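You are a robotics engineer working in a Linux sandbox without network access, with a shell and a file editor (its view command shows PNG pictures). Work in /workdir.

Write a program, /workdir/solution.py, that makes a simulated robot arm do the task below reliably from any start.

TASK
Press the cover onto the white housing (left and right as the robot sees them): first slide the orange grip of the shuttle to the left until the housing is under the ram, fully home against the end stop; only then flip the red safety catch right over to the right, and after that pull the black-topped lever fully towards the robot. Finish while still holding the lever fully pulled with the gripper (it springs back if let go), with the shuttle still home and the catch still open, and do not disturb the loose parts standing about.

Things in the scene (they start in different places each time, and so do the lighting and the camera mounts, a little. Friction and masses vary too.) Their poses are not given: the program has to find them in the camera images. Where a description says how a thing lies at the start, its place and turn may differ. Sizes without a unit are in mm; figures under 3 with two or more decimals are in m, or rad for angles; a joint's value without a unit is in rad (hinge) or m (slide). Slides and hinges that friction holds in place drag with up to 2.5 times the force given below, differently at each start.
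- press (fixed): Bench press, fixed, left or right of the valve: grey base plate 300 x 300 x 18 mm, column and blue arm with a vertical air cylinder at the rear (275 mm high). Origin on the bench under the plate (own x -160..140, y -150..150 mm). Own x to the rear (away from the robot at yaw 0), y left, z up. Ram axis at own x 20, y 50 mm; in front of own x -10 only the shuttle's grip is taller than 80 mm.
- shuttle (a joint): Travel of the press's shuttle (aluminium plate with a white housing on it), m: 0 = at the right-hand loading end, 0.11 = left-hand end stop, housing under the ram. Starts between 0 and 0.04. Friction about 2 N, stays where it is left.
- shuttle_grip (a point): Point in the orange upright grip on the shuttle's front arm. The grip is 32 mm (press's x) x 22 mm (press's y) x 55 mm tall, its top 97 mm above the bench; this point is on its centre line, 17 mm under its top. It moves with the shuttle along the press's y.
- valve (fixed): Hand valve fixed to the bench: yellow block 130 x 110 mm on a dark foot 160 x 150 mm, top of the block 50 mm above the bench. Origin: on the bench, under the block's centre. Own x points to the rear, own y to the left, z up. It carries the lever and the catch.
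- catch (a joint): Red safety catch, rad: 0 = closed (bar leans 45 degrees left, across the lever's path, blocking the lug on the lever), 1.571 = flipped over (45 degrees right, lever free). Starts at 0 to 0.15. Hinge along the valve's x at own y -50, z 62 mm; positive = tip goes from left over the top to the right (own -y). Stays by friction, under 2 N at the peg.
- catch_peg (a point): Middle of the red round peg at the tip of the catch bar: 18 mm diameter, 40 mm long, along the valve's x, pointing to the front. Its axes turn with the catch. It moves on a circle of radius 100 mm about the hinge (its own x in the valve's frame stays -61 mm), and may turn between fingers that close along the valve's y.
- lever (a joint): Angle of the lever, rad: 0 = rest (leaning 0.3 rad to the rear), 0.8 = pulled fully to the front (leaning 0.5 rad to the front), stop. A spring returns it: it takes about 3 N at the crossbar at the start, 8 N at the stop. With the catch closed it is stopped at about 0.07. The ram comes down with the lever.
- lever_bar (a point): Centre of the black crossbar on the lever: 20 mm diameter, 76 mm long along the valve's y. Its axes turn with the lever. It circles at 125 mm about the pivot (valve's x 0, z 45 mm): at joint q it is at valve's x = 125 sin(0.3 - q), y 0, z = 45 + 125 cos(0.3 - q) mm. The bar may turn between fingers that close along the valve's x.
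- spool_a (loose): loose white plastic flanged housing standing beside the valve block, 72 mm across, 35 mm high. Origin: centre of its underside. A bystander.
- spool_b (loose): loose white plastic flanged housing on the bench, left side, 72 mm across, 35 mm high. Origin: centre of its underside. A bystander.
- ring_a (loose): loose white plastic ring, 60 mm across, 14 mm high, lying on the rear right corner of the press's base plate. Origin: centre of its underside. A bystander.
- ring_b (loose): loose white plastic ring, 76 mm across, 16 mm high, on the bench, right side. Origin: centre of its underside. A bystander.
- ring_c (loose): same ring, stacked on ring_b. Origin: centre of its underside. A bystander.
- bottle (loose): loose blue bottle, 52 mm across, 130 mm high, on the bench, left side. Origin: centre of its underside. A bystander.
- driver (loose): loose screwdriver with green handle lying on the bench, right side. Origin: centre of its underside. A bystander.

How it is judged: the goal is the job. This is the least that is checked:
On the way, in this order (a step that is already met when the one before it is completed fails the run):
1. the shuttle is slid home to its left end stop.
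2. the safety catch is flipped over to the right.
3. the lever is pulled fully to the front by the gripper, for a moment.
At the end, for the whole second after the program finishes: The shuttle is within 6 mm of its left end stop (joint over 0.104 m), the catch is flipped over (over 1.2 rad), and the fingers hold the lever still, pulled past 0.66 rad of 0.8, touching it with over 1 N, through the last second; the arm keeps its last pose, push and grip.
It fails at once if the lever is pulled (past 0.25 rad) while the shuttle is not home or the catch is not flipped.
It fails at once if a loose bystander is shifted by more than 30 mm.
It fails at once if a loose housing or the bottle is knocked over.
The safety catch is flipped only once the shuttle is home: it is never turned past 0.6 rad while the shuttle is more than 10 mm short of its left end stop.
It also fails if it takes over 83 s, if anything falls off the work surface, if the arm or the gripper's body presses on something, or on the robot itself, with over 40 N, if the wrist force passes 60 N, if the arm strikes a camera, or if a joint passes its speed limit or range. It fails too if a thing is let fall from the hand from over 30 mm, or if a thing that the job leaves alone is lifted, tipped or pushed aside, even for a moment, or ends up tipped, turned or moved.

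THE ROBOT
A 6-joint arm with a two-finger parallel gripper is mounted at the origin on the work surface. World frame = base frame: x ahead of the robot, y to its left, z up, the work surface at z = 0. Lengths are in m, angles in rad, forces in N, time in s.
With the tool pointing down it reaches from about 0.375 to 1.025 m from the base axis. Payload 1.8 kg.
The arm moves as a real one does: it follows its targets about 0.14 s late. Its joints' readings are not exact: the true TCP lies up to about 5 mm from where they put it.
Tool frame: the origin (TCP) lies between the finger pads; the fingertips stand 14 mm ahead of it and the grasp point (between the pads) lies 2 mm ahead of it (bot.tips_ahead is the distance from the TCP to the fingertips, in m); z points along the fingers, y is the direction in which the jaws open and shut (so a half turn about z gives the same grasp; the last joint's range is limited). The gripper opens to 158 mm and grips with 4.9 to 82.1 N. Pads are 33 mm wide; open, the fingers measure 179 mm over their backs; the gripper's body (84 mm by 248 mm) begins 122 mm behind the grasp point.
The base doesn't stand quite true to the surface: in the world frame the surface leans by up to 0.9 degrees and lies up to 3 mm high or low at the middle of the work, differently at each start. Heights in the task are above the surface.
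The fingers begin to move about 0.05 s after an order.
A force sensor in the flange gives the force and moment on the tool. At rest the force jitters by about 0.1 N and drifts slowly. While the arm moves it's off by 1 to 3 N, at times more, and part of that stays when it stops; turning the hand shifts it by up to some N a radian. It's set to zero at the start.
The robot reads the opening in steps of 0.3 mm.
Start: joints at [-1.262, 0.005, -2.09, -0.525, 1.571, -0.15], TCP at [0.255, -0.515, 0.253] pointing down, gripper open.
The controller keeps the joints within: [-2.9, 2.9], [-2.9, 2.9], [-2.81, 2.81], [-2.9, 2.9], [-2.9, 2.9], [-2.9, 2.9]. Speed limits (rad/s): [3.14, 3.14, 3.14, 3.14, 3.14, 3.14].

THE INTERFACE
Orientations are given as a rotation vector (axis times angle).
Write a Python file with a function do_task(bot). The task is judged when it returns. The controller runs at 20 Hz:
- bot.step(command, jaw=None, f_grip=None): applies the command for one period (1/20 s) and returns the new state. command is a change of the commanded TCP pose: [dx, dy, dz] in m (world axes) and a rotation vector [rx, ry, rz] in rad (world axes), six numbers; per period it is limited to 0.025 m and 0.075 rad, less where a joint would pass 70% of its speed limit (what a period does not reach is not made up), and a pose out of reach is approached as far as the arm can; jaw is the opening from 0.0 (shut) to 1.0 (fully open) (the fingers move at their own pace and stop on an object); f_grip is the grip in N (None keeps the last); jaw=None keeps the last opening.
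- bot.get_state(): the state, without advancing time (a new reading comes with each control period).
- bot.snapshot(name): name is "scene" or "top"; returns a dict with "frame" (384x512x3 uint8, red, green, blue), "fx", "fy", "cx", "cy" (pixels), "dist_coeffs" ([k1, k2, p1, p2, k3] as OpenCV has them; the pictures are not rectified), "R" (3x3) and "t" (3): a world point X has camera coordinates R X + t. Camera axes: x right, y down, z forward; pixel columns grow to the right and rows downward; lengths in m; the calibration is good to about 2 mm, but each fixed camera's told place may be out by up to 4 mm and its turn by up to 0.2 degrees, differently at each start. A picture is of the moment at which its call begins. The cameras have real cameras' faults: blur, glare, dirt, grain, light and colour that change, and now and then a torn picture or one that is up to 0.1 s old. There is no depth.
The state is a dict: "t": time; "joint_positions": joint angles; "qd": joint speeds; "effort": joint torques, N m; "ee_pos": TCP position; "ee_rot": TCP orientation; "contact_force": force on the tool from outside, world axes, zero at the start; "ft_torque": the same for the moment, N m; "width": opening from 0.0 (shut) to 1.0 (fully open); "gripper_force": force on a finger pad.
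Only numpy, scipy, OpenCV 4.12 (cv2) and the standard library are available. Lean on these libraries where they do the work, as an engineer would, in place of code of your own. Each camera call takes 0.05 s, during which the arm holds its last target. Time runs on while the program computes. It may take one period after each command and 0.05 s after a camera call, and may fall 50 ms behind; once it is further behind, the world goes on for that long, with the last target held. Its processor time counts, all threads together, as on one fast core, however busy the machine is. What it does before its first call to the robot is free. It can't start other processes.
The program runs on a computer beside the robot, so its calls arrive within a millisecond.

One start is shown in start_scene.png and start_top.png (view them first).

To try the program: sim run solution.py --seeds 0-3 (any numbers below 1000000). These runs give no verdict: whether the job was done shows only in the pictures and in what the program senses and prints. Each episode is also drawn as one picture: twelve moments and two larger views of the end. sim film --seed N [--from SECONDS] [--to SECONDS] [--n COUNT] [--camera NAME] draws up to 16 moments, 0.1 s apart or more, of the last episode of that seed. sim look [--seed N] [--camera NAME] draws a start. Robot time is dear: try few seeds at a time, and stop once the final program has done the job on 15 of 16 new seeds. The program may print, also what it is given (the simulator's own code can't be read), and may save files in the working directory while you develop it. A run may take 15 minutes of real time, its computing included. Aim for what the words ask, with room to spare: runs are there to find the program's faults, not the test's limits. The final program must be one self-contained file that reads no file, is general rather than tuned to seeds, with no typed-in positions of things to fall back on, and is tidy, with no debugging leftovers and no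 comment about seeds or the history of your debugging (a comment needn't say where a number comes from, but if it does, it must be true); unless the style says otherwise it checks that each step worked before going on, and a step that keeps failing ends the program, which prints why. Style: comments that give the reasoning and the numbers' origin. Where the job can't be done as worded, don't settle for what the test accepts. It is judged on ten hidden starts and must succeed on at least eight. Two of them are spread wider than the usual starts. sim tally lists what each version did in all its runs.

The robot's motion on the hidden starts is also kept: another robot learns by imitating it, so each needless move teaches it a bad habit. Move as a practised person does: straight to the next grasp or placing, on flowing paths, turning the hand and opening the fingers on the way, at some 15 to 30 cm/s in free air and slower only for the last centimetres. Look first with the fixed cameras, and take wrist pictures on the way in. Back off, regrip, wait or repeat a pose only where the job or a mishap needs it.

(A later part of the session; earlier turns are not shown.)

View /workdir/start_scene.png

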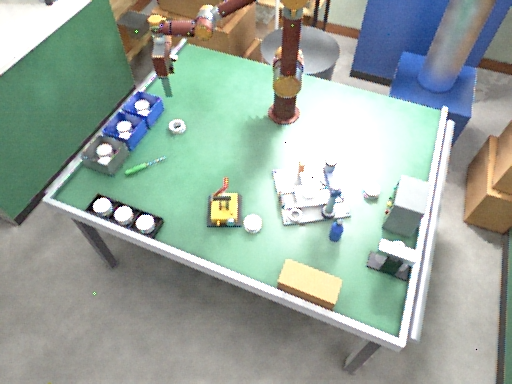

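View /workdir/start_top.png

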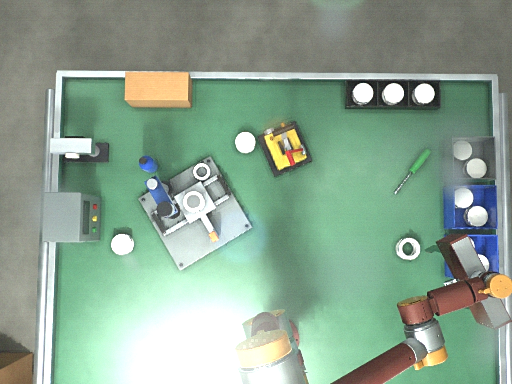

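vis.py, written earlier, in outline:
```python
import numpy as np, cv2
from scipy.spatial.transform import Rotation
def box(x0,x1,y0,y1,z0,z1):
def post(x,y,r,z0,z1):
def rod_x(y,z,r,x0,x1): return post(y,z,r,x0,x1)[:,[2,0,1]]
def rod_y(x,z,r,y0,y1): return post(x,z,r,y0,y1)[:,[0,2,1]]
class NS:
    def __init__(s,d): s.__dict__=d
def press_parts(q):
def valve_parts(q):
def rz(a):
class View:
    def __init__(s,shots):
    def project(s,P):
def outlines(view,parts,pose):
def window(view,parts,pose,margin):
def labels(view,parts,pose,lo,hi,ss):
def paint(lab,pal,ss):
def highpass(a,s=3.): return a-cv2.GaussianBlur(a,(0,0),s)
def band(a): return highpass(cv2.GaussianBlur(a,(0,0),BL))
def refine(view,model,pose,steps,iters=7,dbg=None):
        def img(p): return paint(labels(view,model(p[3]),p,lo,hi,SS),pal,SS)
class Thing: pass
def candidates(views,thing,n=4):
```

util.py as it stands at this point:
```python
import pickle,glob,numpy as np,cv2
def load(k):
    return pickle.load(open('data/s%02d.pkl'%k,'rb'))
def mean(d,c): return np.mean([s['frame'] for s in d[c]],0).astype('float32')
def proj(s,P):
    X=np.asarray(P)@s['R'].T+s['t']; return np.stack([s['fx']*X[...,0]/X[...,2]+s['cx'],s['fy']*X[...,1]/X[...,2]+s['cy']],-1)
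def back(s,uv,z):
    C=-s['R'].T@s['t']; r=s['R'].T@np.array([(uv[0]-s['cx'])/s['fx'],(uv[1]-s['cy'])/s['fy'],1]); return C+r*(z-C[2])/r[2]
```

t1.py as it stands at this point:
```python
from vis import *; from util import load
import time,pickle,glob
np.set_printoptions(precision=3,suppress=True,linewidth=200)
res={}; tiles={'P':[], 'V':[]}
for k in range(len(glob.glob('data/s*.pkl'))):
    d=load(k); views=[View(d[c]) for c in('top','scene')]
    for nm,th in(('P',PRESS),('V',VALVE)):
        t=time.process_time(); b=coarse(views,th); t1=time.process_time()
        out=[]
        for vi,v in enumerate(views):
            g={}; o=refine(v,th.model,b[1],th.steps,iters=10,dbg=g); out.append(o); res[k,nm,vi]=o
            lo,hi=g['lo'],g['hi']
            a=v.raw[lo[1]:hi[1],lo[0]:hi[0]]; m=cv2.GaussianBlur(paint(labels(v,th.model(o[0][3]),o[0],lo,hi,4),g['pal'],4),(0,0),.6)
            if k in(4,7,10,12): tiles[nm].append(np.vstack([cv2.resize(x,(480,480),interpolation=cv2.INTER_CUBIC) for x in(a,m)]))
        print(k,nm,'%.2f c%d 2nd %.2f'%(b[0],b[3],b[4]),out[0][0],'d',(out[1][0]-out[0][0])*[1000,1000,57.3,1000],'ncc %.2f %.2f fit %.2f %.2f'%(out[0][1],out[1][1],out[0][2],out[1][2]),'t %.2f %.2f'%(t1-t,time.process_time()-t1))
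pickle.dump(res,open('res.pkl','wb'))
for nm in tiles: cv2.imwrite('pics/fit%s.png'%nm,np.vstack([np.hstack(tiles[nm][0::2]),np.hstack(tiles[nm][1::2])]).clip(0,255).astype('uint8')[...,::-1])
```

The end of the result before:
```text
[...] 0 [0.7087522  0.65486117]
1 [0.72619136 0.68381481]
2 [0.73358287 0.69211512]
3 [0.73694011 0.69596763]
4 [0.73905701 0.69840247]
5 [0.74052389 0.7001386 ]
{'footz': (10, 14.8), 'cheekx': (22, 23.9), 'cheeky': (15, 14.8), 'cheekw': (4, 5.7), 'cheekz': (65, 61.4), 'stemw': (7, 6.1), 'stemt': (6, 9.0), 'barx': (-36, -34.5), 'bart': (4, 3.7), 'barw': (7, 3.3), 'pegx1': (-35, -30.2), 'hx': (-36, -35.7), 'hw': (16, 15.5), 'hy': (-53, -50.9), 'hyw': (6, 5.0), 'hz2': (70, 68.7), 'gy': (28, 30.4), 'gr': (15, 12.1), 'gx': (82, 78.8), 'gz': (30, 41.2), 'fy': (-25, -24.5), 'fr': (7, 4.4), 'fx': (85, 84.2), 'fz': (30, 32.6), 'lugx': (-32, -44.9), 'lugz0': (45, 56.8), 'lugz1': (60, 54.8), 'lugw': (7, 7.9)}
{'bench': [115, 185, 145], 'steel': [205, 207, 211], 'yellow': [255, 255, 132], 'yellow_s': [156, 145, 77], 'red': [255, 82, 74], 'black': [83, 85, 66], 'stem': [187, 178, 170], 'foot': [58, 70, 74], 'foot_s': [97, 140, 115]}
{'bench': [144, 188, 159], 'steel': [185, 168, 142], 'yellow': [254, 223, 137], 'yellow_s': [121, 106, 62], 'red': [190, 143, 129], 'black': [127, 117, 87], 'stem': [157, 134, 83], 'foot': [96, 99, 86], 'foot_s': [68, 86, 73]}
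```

```bash
cd /workdir; python3 - <<'E'
import json
s=open('vis.py').read()
d={**json.load(open('dimP.json')),**json.load(open('dimV.json'))}
d={k:round(v) for k,v in d.items()}; d.update(railx=39,railw=6,shz0=30,lugz0=50,lugz1=62,lugx=-36,barw=5,hr=33,flr=38,stopw=7,stopx=38)
s=s.replace("COL=dict(","D.update(%r)\nCOL=dict("%d)
open('vis.py','w').write(s)
E
export OMP_NUM_THREADS=1 OPENBLAS_NUM_THREADS=1; (python3 cal.py P > P.log &  python3 cal.py V > V.log; wait); cat P.log V.log
python3 - <<'E'
import cProfile,pstats
from vis import *; from util import load
d=load(3); views=[View(d[c]) for c in('top','scene')]
cProfile.run('b=coarse(views,PRESS); refine(views[0],PRESS.model,b[1],PRESS.steps)','/tmp/p'); pstats.Stats('/tmp/p').sort_stats('tottime').print_stats(10)
E
```

```text
0 [0.63068949 0.63702922]
1 [0.63611169 0.64717128]
2 [0.63815807 0.65050321]
3 [0.6385731 0.6518816]
4 [0.63882965 0.65213703]
5 [0.63907144 0.65236535]
{'railx': (39, 39.9), 'railw': (6, 5.0), 'railz': (30, 30.0), 'raily0': (-134, -132.1), 'raily1': (127, 126.7), 'stopl': (124, 126.8), 'stopr': (-139, -138.6), 'stopw': (7, 6.9), 'stopx': (38, 37.5), 'stopz': (45, 46.3), 'shx': (55, 54.8), 'shy': (55, 54.4), 'shz0': (30, 17.4), 'armw': (11, 10.8), 'gripx': (-120, -120.2), 'gripy': (-61, -60.4), 'flr': (38, 40.2), 'flz': (57, 56.1), 'hr': (33, 36.8), 'hz': (79, 79.6), 'holer': (23, 22.9), 'colx': (115, 114.9), 'colr': (15, 14.9), 'collr': (29, 29.1), 'collz': (46, 44.6), 'bx0': (4, 4.4), 'bx1': (134, 134.6), 'bw': (21, 20.8), 'bz0': (187, 189.4), 'bz1': (215, 216.1), 'nutr': (16, 16.3), 'nutz': (233, 233.9), 'cylr': (21, 21.3), 'capr': (23, 23.4), 'capz0': (267, 267.8), 'ramr': (25, 25.1), 'ramz': (140, 141.1), 'bolt': (135, 135.2), 'boltr': (6, 6.2), 'ringx': (103, 102.6), 'ringy': (-95, -95.0)}
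{'bench': [107, 172, 137], 'plate': [188, 202, 208], 'plate_s': [82, 128, 104], 'steel': [242, 254, 255], 'steel_s': [59, 89, 157], 'dark': [69, 78, 80], 'alu': [255, 255, 255], 'alu_s': [119, 125, 129], 'white': [255, 255, 255], 'white_s': [250, 253, 254], 'bore': [170, 179, 181], 'orange': [255, 200, 124], 'orange_s': [215, 181, 161], 'column': [111, 120, 122], 'blue': [82, 121, 206], 'blue_s': [124, 150, 182], 'barrel': [164, 185, 205], 'cap': [82, 88, 99], 'cap_s': [148, 168, 184], 'rail': [234, 240, 246], 'rail_s': [147, 156, 161]}
{'bench': [117, 165, 135], 'plate': [172, 177, 176], 'plate_s': [72, 93, 83], 'steel': [216, 222, 220], 'steel_s': [81, 96, 125], 'dark': [96, 102, 102], 'alu': [217, 221, 214], 'alu_s': [106, 109, 114], 'white': [240, 242, 240], 'white_s': [157, 160, 158], 'bore': [166, 162, 169], 'orange': [228, 191, 142], 'orange_s': [171, 155, 139], 'column': [83, 107, 96], 'blue': [97, 117, 164], 'blue_s': [88, 100, 120], 'barrel': [93, 119, 135], 'cap': [94, 100, 100], 'cap_s': [93, 104, 108], 'rail': [182, 179, 181], 'rail_s': [109, 107, 112]}
0 [0.73617866 0.6955001 ]
1 [0.74013723 0.70047576]
2 [0.74186389 0.70252819]
3 [0.74227957 0.70321599]
4 [0.74286027 0.70386081]
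5 [0.74299163 0.70423525]
{'footz': (15, 15.4), 'cheekx': (24, 23.8), 'cheeky': (15, 14.8), 'cheekw': (6, 5.7), 'cheekz': (61, 61.7), 'stemw': (6, 6.1), 'stemt': (9, 9.2), 'barx': (-35, -34.5), 'bart': (4, 3.7), 'barw': (5, 3.4), 'pegx1': (-30, -30.1), 'hx': (-36, -35.6), 'hw': (15, 15.3), 'hy': (-51, -50.9), 'hyw': (5, 5.0), 'hz2': (69, 68.3), 'gy': (30, 30.7), 'gr': (12, 11.4), 'gx': (79, 78.2), 'gz': (41, 44.6), 'fy': (-24, -24.5), 'fr': (4, 4.4), 'fx': (84, 84.1), 'fz': (33, 32.6), 'lugx': (-36, -45.0), 'lugz0': (50, 56.9), 'lugz1': (62, 55.9), 'lugw': (8, 7.9)}
{'bench': [115, 185, 145], 'steel': [205, 213, 216], 'yellow': [255, 255, 132], 'yellow_s': [156, 145, 79], 'red': [255, 82, 74], 'black': [83, 85, 66], 'stem': [187, 178, 170], 'foot': [58, 70, 74], 'foot_s': [95, 137, 114]}
{'bench': [144, 189, 159], 'steel': [190, 171, 142], 'yellow': [254, 223, 137], 'yellow_s': [119, 106, 64], 'red': [188, 142, 129], 'black': [127, 118, 87], 'stem': [155, 134, 83], 'foot': [96, 99, 86], 'foot_s': [68, 85, 73]}
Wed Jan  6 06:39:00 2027    /tmp/p

         111486 function calls in 3.156 seconds

   Ordered by: internal time
   List reduced from 179 to 10 due to restriction <10>

   ncalls  tottime  percall  cumtime  percall filename:lineno(function)
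      104    2.334    0.022    2.334    0.022 {matchTemplate}
      275    0.153    0.001    0.153    0.001 {GaussianBlur}
        1    0.085    0.085    0.436    0.436 /workdir/vis.py:86(refine)
      152    0.058    0.000    0.058    0.000 {LUT}
      152    0.041    0.000    0.041    0.000 {resize}
     5688    0.030    0.000    0.030    0.000 {fillConvexPoly}
      473    0.028    0.000    0.028    0.000 /workdir/vis.py:60(project)
        1    0.028    0.028    2.720    2.720 /workdir/vis.py:136(coarse)
      158    0.025    0.000    0.129    0.001 /workdir/vis.py:69(labels)
```

```bash
cd /workdir; OMP_NUM_THREADS=1 python3 - <<'E'
import cv2,numpy as np,time
cv2.setNumThreads(1)
def T(f,n=30):
    t=time.process_time()
    for i in range(n): f()
    return (time.process_time()-t)/n*1e3
for a,b in((100,56),(70,30),(66,38),(48,20)):
    im=np.random.rand(a,a,3).astype('f4'); t=np.random.rand(b,b,3).astype('f4')
    ims=cv2.split(im); ts=cv2.split(t)
    print(a,b,T(lambda:cv2.matchTemplate(im,t,cv2.TM_CCORR_NORMED)),T(lambda:[cv2.matchTemplate(i,j,cv2.TM_CCORR) for i,j in zip(ims,ts)]),T(lambda:cv2.matchTemplate(im.reshape(a,-1),t.reshape(b,-1),cv2.TM_CCORR_NORMED)))
E
```

```text
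100 56 17.52338103333333 18.456929399999996 13.152926533333332
70 30 12.728978833333333 0.5701294666666652 0.5880420666666719
66 38 12.039664466666666 12.626226433333338 7.915711633333341
48 20 9.300054400000013 0.24889139999998794 0.3203447000000044
```

```bash
cd /workdir; cat > solution.py <<'E'
"""Slide the press's shuttle home, flip the safety catch, pull the lever and hold it.

Seeing: the press and the valve are drawn as boxes and cylinders, and the drawings are
fitted to the two fixed cameras' pictures. Either camera is enough, since glare can blind one.
Moving: the hand points down throughout. It grasps each handle from above, follows the
handle's track, gives way to forces across the track, and finds the end stop by feel.
"""
from collections import namedtuple

import cv2
import numpy as np
from scipy import fft
from scipy.spatial.transform import Rotation

cv2.setNumThreads(1)  # all threads' time is charged together, so more threads gain nothing

DT = 0.05  # control period
UP = np.array([0.0, 0.0, 1.0])


class StepFailed(Exception):
    """A step's check did not pass; the message says why."""


def turn_z(angle):
    c, s = np.cos(angle), np.sin(angle)
    return np.array([[c, -s, 0], [s, c, 0], [0, 0, 1]])


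# ---------------------------------------------------------------- models (in mm)
# Sizes are the task's where it gives them; the others were measured by fitting these
# drawings to pictures from both cameras. Colours are rough RGB values from those pictures.

COLOURS = dict(bench=(110, 170, 135), plate=(178, 184, 188), rail=(215, 217, 222),
               steel=(215, 217, 222), dark=(70, 72, 76), alu=(235, 235, 238),
               white=(248, 248, 248), bore=(160, 165, 168), orange=(250, 160, 80),
               column=(85, 110, 100), blue=(70, 105, 185), barrel=(125, 150, 170),
               cap=(75, 80, 85), yellow=(250, 215, 90), red=(225, 65, 65),
               black=(50, 50, 50), stem=(165, 165, 160))
LABEL = {name: 2 * i for i, name in enumerate(COLOURS)}  # label + 1 is the shaded side
PALETTE = np.array([np.multiply(c, shade) for c in COLOURS.values() for shade in (1, 0.65)],
                   np.float32)
# A 16-gon drawn 1.3 % large has the area of the unit circle.
CIRCLE = 1.013 * np.array([(np.cos(a), np.sin(a)) for a in np.arange(16) * np.pi / 8])


def box(x0, x1, y0, y1, z0, z1):
    outline = ((x0, y0), (x1, y0), (x1, y1), (x0, y1))
    return np.array([(x, y, z) for z in (z0, z1) for x, y in outline], float)


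def post(x, y, radius, z0, z1):
    corners = np.empty((2, len(CIRCLE), 3))
    corners[..., :2] = CIRCLE * radius + (x, y)
    corners[..., 2] = [[z0], [z1]]
    return corners.reshape(-1, 3)


def rod_x(y, z, radius, x0, x1):
    return post(y, z, radius, x0, x1)[:, [2, 0, 1]]


def rod_y(x, z, radius, y0, y1):
    return post(x, z, radius, y0, y1)[:, [0, 2, 1]]


def press_parts(travel):
    """Convex parts as (colour, corners, has shaded sides), the lowest first.

    Both cameras look from above, so drawing in this order hides what should be hidden.
    """
    y = -60 + 1000 * travel
    return [("plate", box(-160, 140, -150, 150, 0, 18), True),
            *[("dark", post(bx, by, 6, 18, 21), False) for bx in (-145, 125) for by in (-135, 135)],
            *[("rail", box(x - 5, x + 5, -132, 127, 18, 30), True) for x in (-20, 60)],
            *[("dark", box(-18, 58, s - 7, s + 7, 18, 46), False) for s in (-139, 127)],
            ("white", post(103, -95, 30, 18, 32), True),
            ("bore", post(103, -95, 18, 31, 32), False),
            ("alu", box(-120, -30, y - 11, y + 11, 20, 42), True),
            ("alu", box(-35, 75, y - 55, y + 55, 20, 42), True),
            ("orange", box(-136, -104, y - 11, y + 11, 42, 97), True),
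            ("white", post(20, y, 40, 42, 56), True),
            ("white", post(20, y, 36, 56, 79), True),
            ("bore", post(20, y, 23, 78, 79), False),
            ("dark", post(115, 50, 29, 18, 45), False),
            ("dark", post(20, 50, 25, 131, 141), False),
            ("column", post(115, 50, 15, 45, 189), False),
            ("blue", box(4, 135, 29, 71, 189, 216), True),
            ("steel", post(115, 50, 16, 216, 234), True),
            ("barrel", post(20, 50, 21, 216, 268), False),
            ("cap", post(20, 50, 23, 268, 275), True)]


def valve_parts(catch_angle):
    """As press_parts, for the valve with its lever at rest."""
    lever = Rotation.from_rotvec([0, 0.3, 0]).as_matrix()
    catch = Rotation.from_rotvec([catch_angle - np.pi / 4, 0, 0]).as_matrix()
    pivot, hinge = (0, 0, 45), (0, -50, 62)
    return [("dark", box(-80, 80, -75, 75, 0, 15), True),
            ("yellow", box(-65, 65, -55, 55, 15, 50), True),
            ("steel", rod_x(30, 43, 12, 66, 78), False),
            ("yellow", rod_x(-25, 33, 5, 66, 84), False),
            *[("black", box(-24, 24, y - 6, y + 6, 50, 62), False) for y in (-15, 15)],
            ("steel", box(-51, -20, -56, -46, 50, 68), False),
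            ("stem", box(-9, 9, -6, 6, 8, 120) @ lever.T + pivot, False),
            ("steel", box(-45, 0, -8, 8, 54, 58) @ lever.T + pivot, False),
            ("red", box(-38, -31, -4, 4, 0, 100) @ catch.T + hinge, False),
            ("red", rod_x(0, 100, 9, -81, -30) @ catch.T + hinge, False),
            ("black", rod_y(0, 125, 10, -38, 38) @ lever.T + pivot, False)]


# A pose is (x, y, yaw, joint). `nudges` are changes of pose that each move the drawing by
# about half a pixel; `start` and `span` are the joint's range at the start and in all.
Model = namedtuple("Model", "name parts nudges start span")
PRESS = Model("press", press_parts, np.array([0.002, 0.002, 0.012, 0.003]), (0, 0.04), (0, 0.11))
VALVE = Model("valve", valve_parts, np.array([0.002, 0.002, 0.03, 0.04]), (0, 0.15), (0, 1.571))


# ---------------------------------------------------------------- seeing

GOOD_FIT = 0.3  # share of the picture's detail that a drawing must explain to be believed


def detail(image, sigma=3.0):
    """Drop slow changes of brightness (glare, soft shadows) and keep the edges."""
    return image - cv2.GaussianBlur(image, (0, 0), sigma)


def as_seen(drawing):
    """Blur a drawing about as much as lens and smoothing blur a picture, and keep its edges."""
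    return detail(cv2.GaussianBlur(drawing, (0, 0), 1.0))


def paint(labels, palette, shrink):
    table = np.zeros((256, 1, 3), np.uint8)
    table[:len(palette), 0] = np.clip(palette, 0, 255)
    image = cv2.LUT(cv2.merge([labels] * 3), table)
    size = (labels.shape[1] // shrink, labels.shape[0] // shrink)
    return cv2.resize(image, size, interpolation=cv2.INTER_AREA).astype(np.float32)


class View:
    """One camera's calibration and its picture of the still scene."""

    def __init__(self, shots):
        shot = shots[0]
        self.R, self.t = np.asarray(shot["R"]), np.asarray(shot["t"])
        self.centre = -self.R.T @ self.t
        self.focal = np.array([shot["fx"], shot["fy"]])
        self.principal = np.array([shot["cx"], shot["cy"]])
        # The median of several frames has less grain and outvotes a torn one.
        frame = np.median([s["frame"] for s in shots], axis=0).astype(np.float32)
        if np.any(shot["dist_coeffs"]):
            matrix = np.array([[shot["fx"], 0, shot["cx"]], [0, shot["fy"], shot["cy"]], [0, 0, 1]])
            frame = cv2.undistort(frame, matrix, np.asarray(shot["dist_coeffs"]))
        self.image = cv2.GaussianBlur(frame, (0, 0), 0.7)
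        self.half = detail(cv2.resize(self.image, None, fx=0.5, fy=0.5, interpolation=cv2.INTER_AREA))

    def project(self, points):
        in_camera = points @ self.R.T + self.t
        return in_camera[..., :2] / in_camera[..., 2:] * self.focal + self.principal

    def corners(self, parts, pose):
        points = np.vstack([corners for _, corners, _ in parts]) / 1000
        return self.project(points @ turn_z(pose[2]).T + (pose[0], pose[1], 0))

    def window(self, parts, pose, margin):
        """Pixel box (low, high) round the drawing, on even pixels so that it can be halved."""
        pixels = self.corners(parts, pose)
        return (2 * np.floor((pixels.min(0) - margin) / 2).astype(int),
                2 * np.ceil((pixels.max(0) + margin) / 2).astype(int))

    def draw(self, parts, pose, low, high, zoom):
        """Picture of colour labels in the given box, with `zoom` samples to a pixel's side."""
        pixels = (self.corners(parts, pose) - low + 0.5) * zoom - 0.5
        pixels = np.round(16 * pixels).astype(np.int32)  # OpenCV's 4 fractional bits
        labels = np.zeros((high - low)[::-1] * zoom, np.uint8)
        for colour, corners, shaded in parts:
            own, pixels = pixels[:len(corners)], pixels[len(corners):]
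            cv2.fillConvexPoly(labels, cv2.convexHull(own), LABEL[colour] + shaded, shift=4)
            if shaded:
                cv2.fillConvexPoly(labels, own[len(own) // 2:], LABEL[colour], shift=4)
        return labels


def crop(image, low, high):
    return cv2.getRectSubPix(image, (high - low).tolist(), ((low + high - 1) / 2).tolist())


def match(view, parts, pose, reach):
    """Slide the drawing over the half-size picture by up to `reach` of its pixels.

    Returns the best normalised correlation and the pose moved to there.
    """
    low, high = view.window(parts, pose, 4)
    drawing = detail(paint(view.draw(parts, pose, low, high, 1), PALETTE, 2))
    patch = crop(view.half, low // 2 - reach, high // 2 + reach)
    shape = [fft.next_fast_len(n, True) for n in patch.shape[:2]]
    spectrum = fft.rfft2(patch, shape, axes=(0, 1)) * fft.rfft2(drawing, shape, axes=(0, 1)).conj()
    shifts = np.s_[:2 * reach + 1, :2 * reach + 1]
    product = fft.irfft2(spectrum.sum(2), shape)[shifts]
    # The 25 added per pixel (5 grey levels) keeps blank, washed-out areas from scoring.
    energy = cv2.boxFilter((patch ** 2).sum(2) + 25, -1, drawing.shape[1::-1],
                           anchor=(0, 0), normalize=False)[shifts]
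    _, score, _, at = cv2.minMaxLoc(product / np.sqrt(energy * (drawing ** 2).sum()))
    point = np.array([pose[0], pose[1], 0.03])
    pixels_per_m = (view.project(point + 0.01 * np.eye(3)[:2]) - view.project(point)).T / 0.01
    moved = np.array(pose, float)
    moved[:2] += np.linalg.solve(pixels_per_m, 2.0 * (np.array(at) - reach))
    return score, moved


def best_match(view, model, poses, reach):
    parts = {joint: model.parts(joint) for joint in {pose[3] for pose in poses}}
    return max((match(view, parts[pose[3]], pose, reach) for pose in poses), key=lambda m: m[0])[1]


def search(view, model, joint):
    """Rough pose from a search of the whole area ahead of the arm.

    The area is cut into tiles, since the tall parts look different from place to place.
    The machines' fronts face the robot, so turns of up to 60 degrees are tried.
    """
    tiles = [(x, y, yaw, joint) for x in (0.5, 0.8) for y in (-0.4, -0.13, 0.13, 0.4)
             for yaw in np.radians(np.arange(-60, 61, 15))]
    x, y, yaw, _ = best_match(view, model, tiles, 24)
    return best_match(view, model, [(x, y, yaw + d, joint) for d in np.radians([-10, -5, 0, 5, 10])], 4)


def refine(view, model, pose):
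    """Gauss-Newton fit of the drawing to the picture; returns (pose, share explained).

    The colours are fitted along with the pose, so the lighting hardly matters, and pixels
    that fit badly (hard shadows, highlights, neighbours) count for less.
    """
    zoom, kinds = 3, len(PALETTE)
    pose = np.array(pose, float)
    low, high = view.window(model.parts(pose[3]), pose, 7)
    width, height = high - low
    picture = detail(crop(view.image, low, high)).reshape(-1, 3)
    bins = kinds * (np.arange(height * zoom)[:, None] // zoom * width + np.arange(width * zoom) // zoom)

    def draw(at):
        return view.draw(model.parts(at[3]), at, low, high, zoom)

    for _ in range(10):
        labels = draw(pose)
        cover = np.bincount((bins + labels).ravel(), minlength=height * width * kinds)
        cover = cover.reshape(height, width, kinds).astype(np.float32) / zoom ** 2
        near = cv2.dilate(np.uint8(cover[..., 0] < 1), np.ones((7, 7), np.uint8)).ravel() > 0
        used = cover.any((0, 1))
        basis = as_seen(np.ascontiguousarray(cover[..., used])).reshape(height * width, -1)[near]
        seen = picture[near]

        # Colours: least squares, drawn weakly towards the usual ones at this picture's contrast.
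        usual = basis @ PALETTE[used]
        prior = PALETTE[used] * max((usual * seen).sum() / (usual ** 2).sum(), 0.05)
        weight = np.ones(len(seen), np.float32)
        for _ in range(2):
            weighted = basis.T * weight
            colours = prior + np.linalg.solve(weighted @ basis + 0.3 * np.eye(len(prior), dtype=np.float32),
                                              weighted @ (seen - basis @ prior))
            residual = seen - basis @ colours
            error = (residual ** 2).sum(1)
            weight = 1 / (1 + error / (4 * np.median(error) + 1))

        # Pose: slopes from nudged drawings, painted with the colours stretched to 8 bits.
        stretch = 255 / (np.ptp(colours) + 1e-3)
        palette = np.zeros_like(PALETTE)
        palette[used] = (colours - colours.min()) * stretch
        here = paint(labels, palette, zoom)
        slopes = np.stack([as_seen(paint(draw(pose + nudge), palette, zoom) - here).reshape(-1, 3)[near].ravel()
                           for nudge in np.diag(model.nudges)], axis=1) / stretch
        weighted = slopes.T * np.repeat(weight, 3)
        normal = weighted @ slopes
        change = np.linalg.solve(normal + (1e-4 * np.trace(normal) + 1e-6) * np.eye(4), weighted @ residual.ravel())
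        pose += np.clip(1.3 * change, -3, 3) * model.nudges  # down-weighting makes plain steps fall short
        if np.abs(change).max() < 0.08:
            break
    return pose, 1 - error.sum() / ((seen ** 2).sum() + len(seen))


class Placed:
    """Where a machine stands, and the last known value of its joint."""

    def __init__(self, origin, yaw, joint):
        self.origin, self.yaw, self.joint = origin, yaw, joint
        self.axes = turn_z(yaw)

    def point(self, own):
        return self.origin + self.axes @ own

    def own(self, point):
        return self.axes.T @ (point - self.origin)


def fuse(fits, joint_range):
    """Combine the cameras' fits, given as (view, pose, share explained).

    Each fit assumed a bench at z = 0, so it really gives a line of sight, good to about
    4 mm (the task's camera errors). The bench is at z = 0 to about 3 mm (its lean and offset).
    """
    normal, moment = np.outer(UP, UP) / 0.003 ** 2, np.zeros(3)
    weights = []
    for view, pose, explained in fits:
        point = np.array([pose[0], pose[1], 0])
        sight = point - view.centre
        distance = np.linalg.norm(sight)
        across = (np.eye(3) - np.outer(sight, sight) / distance ** 2) / 0.004 ** 2
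        normal += across
        moment += across @ point
        weights.append((explained * view.focal[0] / distance) ** 2)  # clear and close counts most
    yaw, joint = np.average([pose[2:] for _, pose, _ in fits], axis=0, weights=weights)
    return Placed(np.linalg.solve(normal, moment), yaw, float(np.clip(joint, *joint_range)))


def locate(views, model, joint_range):
    """Find the machine in the first view that shows it well, then measure it in the other."""
    for view in views:
        x, y, yaw, _ = search(view, model, np.mean(model.start))
        joints = np.arange(joint_range[0], joint_range[1] + 1e-6, 3 * model.nudges[3])
        pose, explained = refine(view, model, best_match(view, model, [(x, y, yaw, j) for j in joints], 2))
        if explained < GOOD_FIT:
            continue
        fits = [(view, pose, explained)]
        for other in views:
            if other is not view:
                second, explained = refine(other, model, best_match(other, model, [tuple(pose)], 3))
                if explained > GOOD_FIT and np.linalg.norm(second[:2] - pose[:2]) < 0.03:
                    fits.append((other, second, explained))
        return fuse(fits, joint_range)
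    raise StepFailed(f"neither camera shows the {model.name} clearly")


def look(bot, at_start):
    """Returns where the press and the valve stand. The top camera is the sharper, so it leads."""
    shots = [[bot.snapshot(name) for name in ("top", "scene")] for _ in range(3)]
    views = [View(frames) for frames in zip(*shots)]
    return [locate(views, model, model.start if at_start else model.span) for model in (PRESS, VALVE)]
E
cat > t2.py <<'E'
import solution as S, numpy as np, time, glob, sys
from util import load
np.set_printoptions(precision=3,suppress=True,linewidth=200)
log=[]
r0=S.refine
def r(v,m,p):
    o=r0(v,m,p); log.append(round(float(o[1]),2)); return o
S.refine=r
for k in sorted(int(f[6:-4]) for f in glob.glob('data/s*.pkl')):
    d=load(k); t=time.process_time(); views=[S.View(d[c][:3]) for c in('top','scene')]; tv=time.process_time()-t
    for m in(S.PRESS,S.VALVE):
        out=[]
        for vs in(views,views[:1],views[1:]):
            log.clear(); t=time.process_time()
            try: p=S.locate(vs,m,m.start); p=np.r_[p.origin*1000,np.degrees(p.yaw),p.joint*1000]
            except S.StepFailed: p=np.full(5,np.nan)
            out.append((p,list(log),time.process_time()-t))
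        print(k,m.name,out[0][0].round(1),out[0][1],'t%.2f+%.2f'%(tv,out[0][2]),'| top',(out[1][0]-out[0][0]).round(1),out[1][1],'| scene',(out[2][0]-out[0][0]).round(1),out[2][1])
E
OMP_NUM_THREADS=1 OPENBLAS_NUM_THREADS=1 python3 t2.py
```

```text
0 press [ 584.3 -239.6   -1.2   11.9   28.7] [0.66, 0.69] t0.13+0.77 | top [-4.4  3.4  1.2  0.1  0.3] [0.66] | scene [ 5.4 -2.6  1.2 -0.   0.8] [0.7]
0 valve [574.8 165.1  -1.1  -5.8 150. ] [0.75, 0.63] t0.13+0.37 | top [-4.1  4.   1.1  0.   0. ] [0.75] | scene [ 5.6 -3.8  1.1  0.2  0. ] [0.63]
1 press [543.2 295.6   2.1  -4.6   1.8] [0.62, 0.65] t0.15+0.75 | top [ 5.5  0.6 -2.1 -0.1 -0.6] [0.62] | scene [-8.7 -0.3 -2.1  0.2  0.4] [0.65]
1 valve [541.9 -95.2   1.8 -13.6 133.9] [0.76, 0.63] t0.15+0.42 | top [ 4.9 -0.7 -1.8  0.1 -4.3] [0.76] | scene [-7.2 -1.1 -1.8  0.2 10.7] [0.63]
2 press [527.5 -74.3  -0.2  15.8  39.8] [0.7, 0.75] t0.07+0.50 | top [ 0.9 -4.1  0.2 -0.1 -0.5] [0.7] | scene [-0.1  4.8  0.2  0.2  0.2] [0.75]
2 valve [461.4 335.5   0.9  -0.1  36.1] [0.81, 0.5] t0.07+0.32 | top [ 3.  -2.4 -0.9 -0.1  0.5] [0.81] | scene [-5.   2.7 -0.9  0.   1.1] [0.5]
3 press [ 540.7 -273.2   -1.    12.    36.7] [0.65, 0.66] t0.05+0.36 | top [-1.9 -1.3  1.   0.1 -0.2] [0.65] | scene [ 3.6  2.7  1.  -0.1  0.3] [0.66]
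3 valve [476.7 140.2  -0.6  11.6   0.7] [0.8, 0.65] t0.05+0.15 | top [-0.9 -1.7  0.6  0.1 -0.7] [0.8] | scene [ 1.7  1.9  0.6 -0.3 22.1] [0.65]
4 press [652.2 -86.    1.1  15.7  22. ] [0.66, 0.64] t0.04+0.41 | top [ 1.9  2.2 -1.1 -0.1 -0. ] [0.66] | scene [-2.9 -3.1 -1.1  0.1  0. ] [0.64]
4 valve [559.3 301.3   1.7  29.2 116.1] [0.8, 0.65] t0.04+0.32 | top [ 3.6  2.2 -1.7 -0.1 -2.2] [0.8] | scene [-5.7 -2.3 -1.7  0.4  4.5] [0.65]
5 press [ 558.3 -136.9   -0.7    2.6   33.4] [0.46, 0.48] t0.09+0.67 | top [-2.5  2.2  0.7 -0.1 -0.3] [0.46] | scene [ 2.9 -2.1  0.7  0.2  0.8] [0.48]
5 valve [544.7 286.1   0.4  -5.3  71.5] [0.75, 0.71] t0.09+0.31 | top [  0.4   2.2  -0.4   0.1 -14.9] [0.75] | scene [-0.9 -2.2 -0.4 -0.  21.8] [0.71]
6 press [528.7 258.4  -0.8   1.6  37.8] [0.55, 0.55] t0.09+0.69 | top [-2.  -0.6  0.8 -0.  -0.3] [0.55] | scene [3.4 0.7 0.8 0.1 0.5] [0.55]
6 valve [ 588.1 -124.    -1.     0.4   26.6] [0.67, 0.56] t0.09+0.38 | top [ -2.1  -1.3   1.    0.2 -11.4] [0.67] | scene [ 3.4  2.5  1.  -0.8 29.3] [0.57]
7 press [630.1 172.2   1.3 -10.8  38.3] [0.72, 0.81] t0.10+0.67 | top [ 4.  -1.8 -1.3  0.  -1.2] [0.72] | scene [-5.1  1.8 -1.3 -0.1 -0.3] [0.81]
7 valve [ 523.1 -233.6    1.   -13.5  130.2] [0.67, 0.59] t0.10+0.22 | top [ 3.8 -3.4 -1.  -0.  -5.1] [0.67] | scene [-4.7  2.3 -1.  -0.1 16.3] [0.58]
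8 press [556.5 263.5  -1.7  12.6  26.3] [0.53, 0.64] t0.05+0.40 | top [-4.1 -0.7  1.7 -0.2 -0.9] [0.53] | scene [6.6 0.9 1.7 0.2 1. ] [0.64]
8 valve [ 588.7 -139.4   -1.6   -8.5   93.3] [0.64, 0.65] t0.05+0.17 | top [ -3.7  -1.2   1.6   0.2 -11. ] [0.64] | scene [ 5.6  2.8  1.6 -0.4 13.3] [0.65]
9 press [568.1 111.7   0.  -16.4  40. ] [0.57, 0.71] t0.06+0.48 | top [ 1.  -2.7 -0.   0.   0. ] [0.57] | scene [-0.9  2.8 -0.   0.2 -1.1] [0.7]
9 valve [ 440.3 -263.5    0.1  -32.9   12.2] [0.63, 0.62] t0.06+0.18 | top [  1.4  -2.8  -0.1   0.  -12.2] [0.63] | scene [-1.2  3.  -0.1 -0.3 26.1] [0.63]
10 press [ 593.4 -283.6   -1.3    8.4   38.7] [0.66, 0.7] t0.06+0.35 | top [-2.4 -2.1  1.3  0.1 -0.2] [0.66] | scene [4.6 4.1 1.3 0.  0.4] [0.7]
10 valve [555.6 136.7  -0.5   1.1  57.6] [0.85, 0.62] t0.06+0.23 | top [-0.5 -2.6  0.5  0.  -5.2] [0.85] | scene [ 1.3  2.9  0.5  0.2 12.8] [0.62]
11 press [513.5 283.9  -3.   11.8  40. ] [0.1, 0.65, 1.0] t0.05+0.98 | top [nan nan nan nan nan] [0.1] | scene [  9.9   6.5   3.   -3.7 -11.8] [0.65]
11 valve [643.8 -65.6   0.    8.1  46.7] [0.2, 0.74, 0.11] t0.05+0.40 | top [nan nan nan nan nan] [0.2] | scene [0. 0. 0. 0. 0.] [0.74]
12 press [527.2 290.3  -0.9   5.3  26.4] [0.53, 0.53] t0.06+0.36 | top [-2.8  1.3  0.9  0.1 -1.5] [0.53] | scene [ 4.2 -1.2  0.9 -0.1  2.5] [0.53]
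12 valve [523.2 -88.1  -0.3  -3.3  16.4] [0.82, 0.67] t0.06+0.17 | top [-1.1  1.3  0.3 -0.1 -4.9] [0.82] | scene [ 1.5 -1.2  0.3  0.2 12.2] [0.67]
13 press [ 611.6 -172.8    0.8   12.8   14.8] [0.76, 0.76] t0.06+0.45 | top [ 2.3 -0.8 -0.8  0.1 -0.2] [0.76] | scene [-3.1 -0.1 -0.8 -0.1  0.6] [0.76]
13 valve [562.3 217.6   1.1   2.2  86.9] [0.78, 0.65] t0.06+0.23 | top [  2.7   0.6  -1.1   0.2 -13.3] [0.78] | scene [-4.4 -0.8 -1.1 -0.3 28.7] [0.65]
14 press [ 549.9 -293.9   -0.9   10.6   29.6] [0.78, 0.75] t0.08+0.51 | top [-1.6 -1.3  0.9  0.1  0.1] [0.78] | scene [ 3.2  2.8  0.9 -0.3 -0. ] [0.75]
14 valve [545.9  96.2  -0.7   8.4  31.9] [0.86, 0.65] t0.08+0.22 | top [-1.4 -1.3  0.7  0.2 -8.3] [0.86] | scene [ 2.5  1.8  0.7 -0.8 29.4] [0.64]
15 press [519.9 247.2  -0.9 -13.5  10.7] [0.58, 0.61] t0.10+0.79 | top [-2.1 -0.9  0.9  0.  -1.4] [0.58] | scene [3.5 0.5 0.9 0.2 2.4] [0.61]
15 valve [ 494.3 -183.3   -1.4   -7.3   40.8] [0.79, 0.62] t0.10+0.26 | top [-2.8 -1.9  1.4 -0.3 -0.4] [0.79] | scene [ 5.1  3.6  1.4  0.9 -0.6] [0.62]
```

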